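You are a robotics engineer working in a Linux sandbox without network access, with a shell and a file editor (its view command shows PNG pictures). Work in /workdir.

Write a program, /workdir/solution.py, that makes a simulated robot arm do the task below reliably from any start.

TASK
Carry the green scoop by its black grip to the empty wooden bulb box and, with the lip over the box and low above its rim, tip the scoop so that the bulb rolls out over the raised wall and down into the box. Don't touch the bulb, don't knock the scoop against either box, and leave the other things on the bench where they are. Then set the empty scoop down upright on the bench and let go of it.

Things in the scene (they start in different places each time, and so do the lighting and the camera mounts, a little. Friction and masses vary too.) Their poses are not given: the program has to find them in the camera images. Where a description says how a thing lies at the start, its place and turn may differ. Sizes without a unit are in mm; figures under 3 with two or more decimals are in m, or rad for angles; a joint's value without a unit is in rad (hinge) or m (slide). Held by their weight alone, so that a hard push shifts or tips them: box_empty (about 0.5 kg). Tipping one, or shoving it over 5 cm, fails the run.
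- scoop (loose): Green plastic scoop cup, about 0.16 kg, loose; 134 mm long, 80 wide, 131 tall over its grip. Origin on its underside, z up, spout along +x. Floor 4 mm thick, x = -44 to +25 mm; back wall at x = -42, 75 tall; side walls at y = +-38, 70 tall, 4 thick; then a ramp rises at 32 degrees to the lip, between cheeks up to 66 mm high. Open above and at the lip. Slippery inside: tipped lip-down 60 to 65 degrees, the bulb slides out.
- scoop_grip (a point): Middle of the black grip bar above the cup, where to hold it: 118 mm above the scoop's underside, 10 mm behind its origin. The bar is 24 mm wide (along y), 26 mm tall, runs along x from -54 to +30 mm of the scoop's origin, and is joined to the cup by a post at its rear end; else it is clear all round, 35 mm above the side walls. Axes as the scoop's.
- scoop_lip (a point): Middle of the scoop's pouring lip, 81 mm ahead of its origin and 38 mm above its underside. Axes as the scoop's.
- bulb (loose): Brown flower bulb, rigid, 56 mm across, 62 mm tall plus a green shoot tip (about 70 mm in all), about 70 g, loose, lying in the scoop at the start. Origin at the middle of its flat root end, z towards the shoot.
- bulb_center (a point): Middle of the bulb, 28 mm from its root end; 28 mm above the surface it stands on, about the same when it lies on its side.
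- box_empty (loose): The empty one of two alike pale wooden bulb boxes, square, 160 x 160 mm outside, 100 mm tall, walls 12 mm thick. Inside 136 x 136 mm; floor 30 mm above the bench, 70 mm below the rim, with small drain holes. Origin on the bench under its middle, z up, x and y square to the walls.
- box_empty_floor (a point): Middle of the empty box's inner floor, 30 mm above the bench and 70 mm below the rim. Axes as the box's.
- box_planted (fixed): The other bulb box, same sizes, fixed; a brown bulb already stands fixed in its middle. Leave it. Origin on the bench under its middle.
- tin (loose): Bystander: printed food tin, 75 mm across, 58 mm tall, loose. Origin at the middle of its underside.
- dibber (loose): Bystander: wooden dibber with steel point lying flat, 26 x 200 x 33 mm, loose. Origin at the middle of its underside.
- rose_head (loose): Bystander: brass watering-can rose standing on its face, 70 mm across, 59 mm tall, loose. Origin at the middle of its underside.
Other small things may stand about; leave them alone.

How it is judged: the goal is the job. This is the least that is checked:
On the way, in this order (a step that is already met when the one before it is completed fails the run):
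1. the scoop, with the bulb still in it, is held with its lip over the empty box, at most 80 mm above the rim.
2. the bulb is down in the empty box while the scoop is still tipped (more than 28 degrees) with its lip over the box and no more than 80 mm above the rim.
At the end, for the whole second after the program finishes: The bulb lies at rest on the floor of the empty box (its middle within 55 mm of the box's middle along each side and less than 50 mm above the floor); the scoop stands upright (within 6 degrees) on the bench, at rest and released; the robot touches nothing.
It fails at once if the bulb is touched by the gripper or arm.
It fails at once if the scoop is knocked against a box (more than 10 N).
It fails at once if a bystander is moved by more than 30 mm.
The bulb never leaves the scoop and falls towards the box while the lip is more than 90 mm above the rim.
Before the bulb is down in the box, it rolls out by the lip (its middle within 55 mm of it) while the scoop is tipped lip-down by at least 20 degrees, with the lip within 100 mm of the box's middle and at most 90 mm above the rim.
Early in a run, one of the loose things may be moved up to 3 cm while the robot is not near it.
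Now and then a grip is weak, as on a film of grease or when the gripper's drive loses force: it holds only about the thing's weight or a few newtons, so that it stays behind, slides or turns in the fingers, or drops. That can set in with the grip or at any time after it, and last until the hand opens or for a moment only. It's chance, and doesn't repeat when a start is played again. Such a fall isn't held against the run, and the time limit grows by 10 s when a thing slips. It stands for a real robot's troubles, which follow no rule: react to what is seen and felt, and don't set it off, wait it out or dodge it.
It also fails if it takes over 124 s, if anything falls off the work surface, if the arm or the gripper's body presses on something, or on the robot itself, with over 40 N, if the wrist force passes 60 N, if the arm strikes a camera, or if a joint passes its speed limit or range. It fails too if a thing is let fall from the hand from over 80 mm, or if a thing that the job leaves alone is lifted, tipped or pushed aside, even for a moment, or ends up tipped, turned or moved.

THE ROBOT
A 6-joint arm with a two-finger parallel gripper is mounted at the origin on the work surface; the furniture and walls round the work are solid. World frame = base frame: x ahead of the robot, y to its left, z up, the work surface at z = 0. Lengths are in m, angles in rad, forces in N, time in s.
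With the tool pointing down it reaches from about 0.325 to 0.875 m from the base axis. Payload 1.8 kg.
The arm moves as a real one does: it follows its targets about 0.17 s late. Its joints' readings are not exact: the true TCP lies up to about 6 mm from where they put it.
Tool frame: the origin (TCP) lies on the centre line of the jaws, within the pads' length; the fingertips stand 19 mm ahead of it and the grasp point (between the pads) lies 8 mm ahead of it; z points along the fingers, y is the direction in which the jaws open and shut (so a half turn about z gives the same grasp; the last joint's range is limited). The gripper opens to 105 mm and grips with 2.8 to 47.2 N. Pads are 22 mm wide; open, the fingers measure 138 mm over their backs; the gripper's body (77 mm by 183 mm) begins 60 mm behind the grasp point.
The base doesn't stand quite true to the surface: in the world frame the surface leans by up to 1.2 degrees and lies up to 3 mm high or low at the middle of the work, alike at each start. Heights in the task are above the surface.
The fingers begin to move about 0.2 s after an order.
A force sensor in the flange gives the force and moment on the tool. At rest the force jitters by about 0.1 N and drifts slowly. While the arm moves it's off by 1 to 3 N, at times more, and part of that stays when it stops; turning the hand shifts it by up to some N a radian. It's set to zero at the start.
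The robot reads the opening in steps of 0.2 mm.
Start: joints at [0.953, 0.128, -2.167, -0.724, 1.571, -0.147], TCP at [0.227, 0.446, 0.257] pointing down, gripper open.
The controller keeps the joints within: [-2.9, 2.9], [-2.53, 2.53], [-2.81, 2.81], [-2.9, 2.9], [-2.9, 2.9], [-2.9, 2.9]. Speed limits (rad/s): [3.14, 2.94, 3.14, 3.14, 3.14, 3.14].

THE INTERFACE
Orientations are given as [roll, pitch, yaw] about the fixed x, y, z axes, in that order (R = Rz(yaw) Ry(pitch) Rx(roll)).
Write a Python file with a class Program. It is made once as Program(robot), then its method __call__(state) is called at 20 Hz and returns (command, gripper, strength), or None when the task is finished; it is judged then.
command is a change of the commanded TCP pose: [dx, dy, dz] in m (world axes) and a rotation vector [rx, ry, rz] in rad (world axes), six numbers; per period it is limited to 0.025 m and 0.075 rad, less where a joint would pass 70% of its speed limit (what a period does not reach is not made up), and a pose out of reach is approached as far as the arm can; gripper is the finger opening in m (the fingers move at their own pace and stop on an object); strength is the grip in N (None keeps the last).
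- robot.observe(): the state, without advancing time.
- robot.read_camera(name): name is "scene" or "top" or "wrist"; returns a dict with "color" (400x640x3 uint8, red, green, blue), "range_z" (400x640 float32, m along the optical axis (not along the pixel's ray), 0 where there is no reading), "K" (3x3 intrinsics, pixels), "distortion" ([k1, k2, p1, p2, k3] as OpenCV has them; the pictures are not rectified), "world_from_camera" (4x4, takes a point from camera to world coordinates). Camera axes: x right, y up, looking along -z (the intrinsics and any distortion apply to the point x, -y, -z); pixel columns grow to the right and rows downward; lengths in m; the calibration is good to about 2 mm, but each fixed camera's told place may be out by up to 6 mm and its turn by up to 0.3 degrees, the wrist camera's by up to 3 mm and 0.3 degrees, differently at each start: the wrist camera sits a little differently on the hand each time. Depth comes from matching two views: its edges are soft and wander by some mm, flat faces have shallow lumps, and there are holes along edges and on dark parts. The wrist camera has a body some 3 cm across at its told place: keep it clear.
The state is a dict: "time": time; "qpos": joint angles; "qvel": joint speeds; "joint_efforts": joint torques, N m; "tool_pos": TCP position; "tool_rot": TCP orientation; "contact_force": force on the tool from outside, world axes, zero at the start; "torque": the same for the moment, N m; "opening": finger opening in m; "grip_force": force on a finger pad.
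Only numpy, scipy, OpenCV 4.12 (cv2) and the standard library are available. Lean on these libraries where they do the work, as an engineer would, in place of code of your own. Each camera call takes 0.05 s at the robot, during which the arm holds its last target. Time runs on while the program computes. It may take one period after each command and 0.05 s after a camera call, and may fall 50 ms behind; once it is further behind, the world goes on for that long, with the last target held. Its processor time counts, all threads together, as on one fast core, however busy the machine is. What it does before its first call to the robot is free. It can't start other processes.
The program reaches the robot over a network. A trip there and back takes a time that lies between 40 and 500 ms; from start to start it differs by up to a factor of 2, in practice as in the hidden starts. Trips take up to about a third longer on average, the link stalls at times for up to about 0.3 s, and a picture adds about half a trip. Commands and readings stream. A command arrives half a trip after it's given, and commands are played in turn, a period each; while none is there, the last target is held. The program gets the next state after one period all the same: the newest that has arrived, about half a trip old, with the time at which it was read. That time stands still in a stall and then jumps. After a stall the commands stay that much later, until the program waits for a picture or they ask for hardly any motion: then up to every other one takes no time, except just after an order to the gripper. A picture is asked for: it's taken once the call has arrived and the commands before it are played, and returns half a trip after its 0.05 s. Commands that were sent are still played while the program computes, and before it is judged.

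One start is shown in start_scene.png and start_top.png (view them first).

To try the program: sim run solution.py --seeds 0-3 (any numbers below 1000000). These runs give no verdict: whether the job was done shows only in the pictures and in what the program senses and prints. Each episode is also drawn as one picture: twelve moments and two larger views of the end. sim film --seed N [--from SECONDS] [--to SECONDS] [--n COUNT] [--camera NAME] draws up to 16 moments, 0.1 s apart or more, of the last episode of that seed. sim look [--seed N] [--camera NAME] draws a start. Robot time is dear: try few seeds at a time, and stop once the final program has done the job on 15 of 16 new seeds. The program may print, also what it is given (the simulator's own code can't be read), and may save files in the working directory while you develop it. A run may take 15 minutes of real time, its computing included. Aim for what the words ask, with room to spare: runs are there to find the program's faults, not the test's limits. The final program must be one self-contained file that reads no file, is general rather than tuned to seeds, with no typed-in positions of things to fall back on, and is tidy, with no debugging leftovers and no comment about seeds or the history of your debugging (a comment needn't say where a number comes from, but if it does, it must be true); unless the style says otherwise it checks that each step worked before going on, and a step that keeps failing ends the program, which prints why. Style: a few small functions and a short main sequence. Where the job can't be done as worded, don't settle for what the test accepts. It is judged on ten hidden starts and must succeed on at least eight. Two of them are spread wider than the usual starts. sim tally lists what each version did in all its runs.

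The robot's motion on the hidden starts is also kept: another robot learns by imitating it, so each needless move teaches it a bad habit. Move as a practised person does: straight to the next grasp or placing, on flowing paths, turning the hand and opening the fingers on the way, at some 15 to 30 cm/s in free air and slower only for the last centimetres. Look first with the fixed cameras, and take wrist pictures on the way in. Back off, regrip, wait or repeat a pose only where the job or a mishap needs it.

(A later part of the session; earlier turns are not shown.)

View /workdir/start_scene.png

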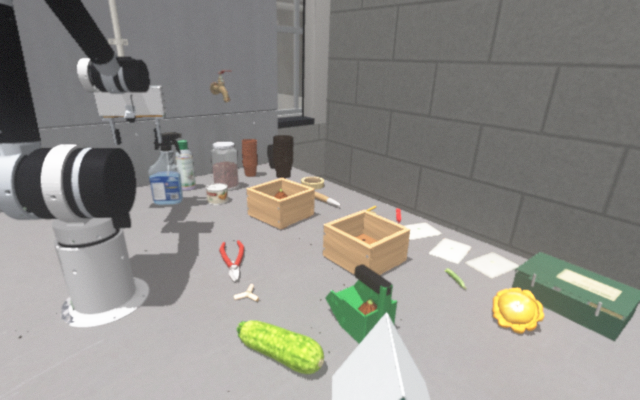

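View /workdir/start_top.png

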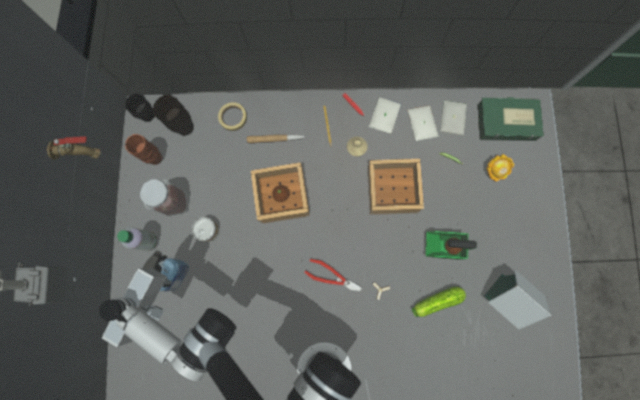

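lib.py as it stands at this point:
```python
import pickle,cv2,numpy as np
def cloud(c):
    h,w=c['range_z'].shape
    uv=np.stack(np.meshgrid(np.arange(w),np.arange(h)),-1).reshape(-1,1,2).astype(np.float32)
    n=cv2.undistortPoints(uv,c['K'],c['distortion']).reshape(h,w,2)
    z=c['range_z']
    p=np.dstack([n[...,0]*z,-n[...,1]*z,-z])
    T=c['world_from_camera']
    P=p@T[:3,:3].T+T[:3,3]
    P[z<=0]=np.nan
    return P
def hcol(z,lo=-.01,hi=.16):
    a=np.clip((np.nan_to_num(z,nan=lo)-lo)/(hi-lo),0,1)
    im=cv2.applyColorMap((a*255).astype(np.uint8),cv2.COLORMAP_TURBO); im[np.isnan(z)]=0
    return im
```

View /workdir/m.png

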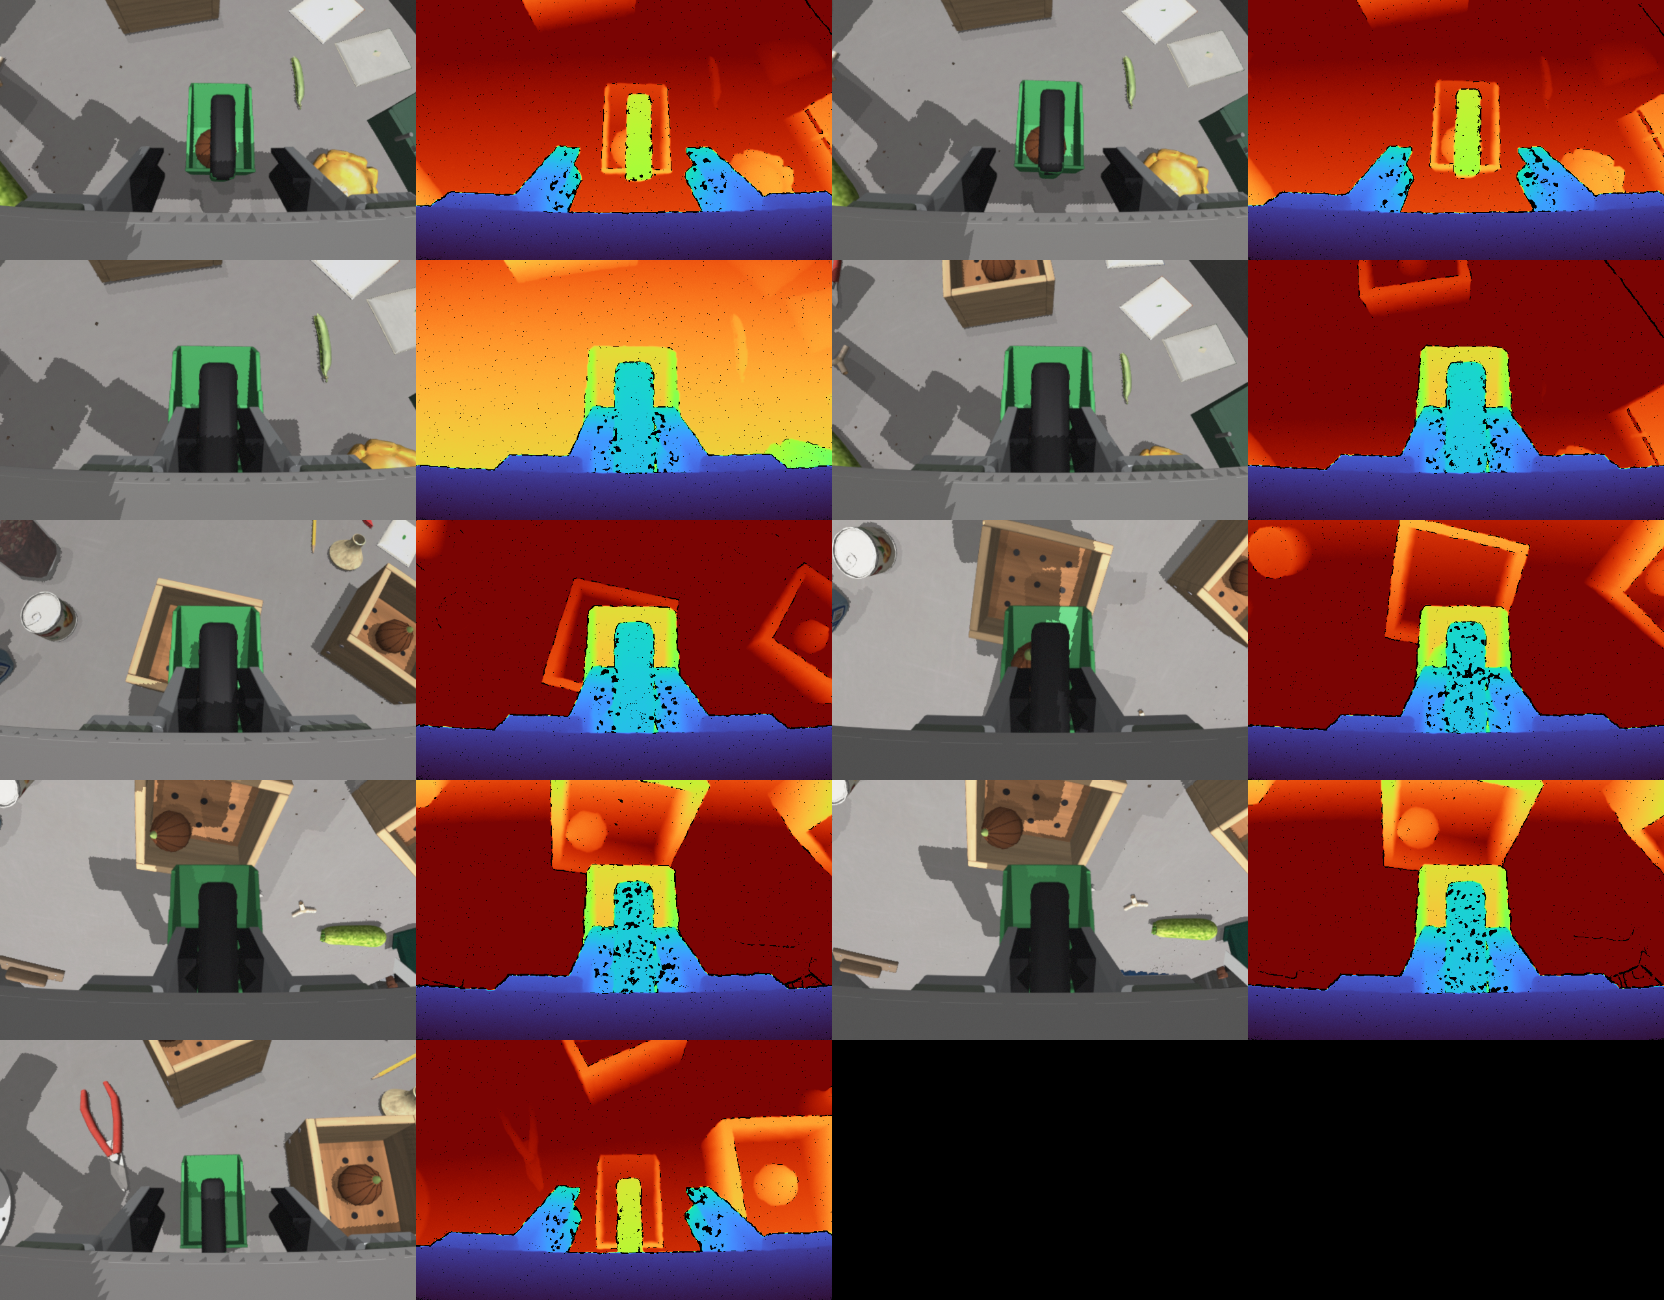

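```bash
cd /workdir; python3 - <<'E'
from lib import *
from scipy.spatial.transform import Rotation as Ro
from scipy.optimize import least_squares
np.set_printoptions(precision=4,suppress=True,linewidth=200)
log,pics=pickle.load(open('d2/p.pkl','rb'))
Q=np.array([l['qpos'] for l in log]);P=np.array([l['tool_pos'] for l in log]);R=Ro.from_euler('xyz',[l['tool_rot'] for l in log])
print(Q.min(0),Q.max(0)); print(Q[::25])
import itertools
ax={'x':[1,0,0],'y':[0,1,0],'z':[0,0,1]}
best=[]
for a in itertools.product('xyz',repeat=2):
 for sg in itertools.product((1,-1),repeat=5):
  A=np.array([ax[k] for k in ('z','y','y','y')+a],float)*np.r_[1,sg][:,None]
  r=Ro.identity(len(Q[::10]))
  for j in range(6): r=r*Ro.from_rotvec(Q[::10,j,None]*A[j])
  D=r.inv()*R[::10]
  best.append(((D*D[0].inv()).magnitude().max(),a,sg,A,D[0]))
best.sort(key=lambda b:b[0])
for b in best[:3]: print(b[:3],b[4].as_matrix())
A=best[0][3]
r=Ro.identity(len(Q));M=[np.tile(np.eye(3),(len(Q),1,1))]
for j in range(6):
  r=r*Ro.from_rotvec(Q[:,j,None]*A[j]);M.append(r.as_matrix())
M=np.concatenate(M,2).reshape(-1,21)
x=np.linalg.lstsq(M,P.ravel(),rcond=1e-5)[0];print(x.reshape(7,3),abs(M@x-P.ravel()).max())
for i in (0,1):
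  c=pics[i];X=cloud(c);hsv=cv2.cvtColor(c['color'],cv2.COLOR_RGB2HSV)
  b=(X[...,2]>.12)&(X[...,2]<.14)&(np.linalg.norm(X[...,:2]-[.515,-.47],axis=2)<.06)
  print(X[b].mean(0),b.sum())
# orthographic views of scoop cloud
S=Ro.from_euler('z',1.10).as_matrix()
d=pickle.load(open('data/s5.pkl','rb'))
out=[]
for c in (pics[1],pics[3],d['scene']):
  X=(cloud(c).reshape(-1,3)-[.5195,-.464,0])@S;C=c['color'].reshape(-1,3)[:,::-1]
  m=(abs(X[:,0])<.11)&(abs(X[:,1])<.06)&(X[:,2]<.15);X=X[m];C=C[m]
  row=[]
  for a,b,o in((0,1,.08),(0,2,.15),(1,2,.15)):
    im=np.full((480,600,3),255,np.uint8)
    for k in range(-10,11): cv2.line(im,(300+k*30,0),(300+k*30,480),(220,220,220));
    for k in range(17): cv2.line(im,(0,k*30),(600,k*30),(220,220,220))
    u=(300+X[:,a]*3000).astype(int).clip(0,598);v=((o-X[:,b])*3000).astype(int).clip(0,478)
    for du in (0,1):
      for dv in (0,1): im[v+dv,u+du]=C
    row.append(im)
  out.append(np.hstack(row))
cv2.imwrite('m.png',np.vstack(out))
E
```

View /workdir/m.png

```text
[-1.0257 -0.3766 -2.8116 -1.6969  1.473  -2.1847] [ 0.9533  0.7941 -1.2381  0.5528  2.0676 -0.1198]
[[ 0.9533  0.1288 -2.1679 -0.7238  1.5708 -0.1467]
 [ 0.8127 -0.1688 -2.225  -0.4984  1.5708 -0.2899]
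 [ 0.1728 -0.3753 -2.3558 -0.4082  1.5708 -0.5604]
 [-0.4102 -0.0383 -2.1918 -0.5937  1.5884 -0.7411]
 [-0.9362  0.4847 -1.6898 -0.4657  1.9302 -1.8701]
 [-1.0255  0.7263 -1.3029 -0.1863  1.9948 -2.18  ]
 [-0.9728  0.794  -1.4534 -0.4194  2.0071 -2.1296]
 [-0.9714  0.6239 -1.2998 -0.0925  2.0062 -2.13  ]
 [-0.8828  0.2357 -2.0413 -0.6249  2.0618 -1.7442]
 [-0.0661  0.0107 -2.8116 -1.6968  1.748  -0.3291]
 [ 0.0238 -0.1622 -2.4286 -0.8297  1.6226 -0.2739]
 [ 0.0945  0.0777 -1.893  -0.124   1.5263 -0.1972]
 [ 0.1373  0.5225 -1.2382  0.5527  1.473  -0.1198]
 [ 0.0972  0.0761 -2.0097 -0.3045  1.5374 -0.2054]
 [-0.2517 -0.0592 -2.7237 -1.4304  1.8993 -0.7122]
 [-0.6117  0.0662 -2.1329 -0.4945  2.0292 -1.8492]
 [-0.7741  0.1581 -2.4772 -0.8527  2.0011 -2.0244]
 [-0.7746  0.1999 -2.4927 -0.9089  2.001  -2.0246]
 [-0.7746  0.2485 -2.5076 -0.9724  2.001  -2.0246]
 [-0.7746  0.2746 -2.5147 -1.0055  2.001  -2.0245]]
(np.float64(1.4314990257866117e-15), ('z', 'y'), (1, -1, 1, 1, -1)) [[ 0. -1.  0.]
 [-0. -0. -1.]
 [ 1.  0. -0.]]
(np.float64(0.6908568269915647), ('x', 'x'), (1, -1, 1, 1, 1)) [[-0.  0.  1.]
 [ 1.  0.  0.]
 [-0.  1. -0.]]
(np.float64(0.6908618756153233), ('x', 'x'), (1, -1, 1, -1, 1)) [[-0.  0.  1.]
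 [-1.  0. -0.]
 [-0. -1.  0.]]
[[ 0.     -0.      0.1385]
 [ 0.      0.0183  0.1385]
 [ 0.      0.0183  0.3937]
 [-0.      0.0183  0.3212]
 [ 0.      0.0183  0.1019]
 [ 0.     -0.0986  0.1019]
 [ 0.     -0.0986 -0.    ]] 1.5543122344752192e-15
[ 0.5203 -0.475   0.1277] 4530
[ 0.52   -0.4757  0.1277] 4499
```

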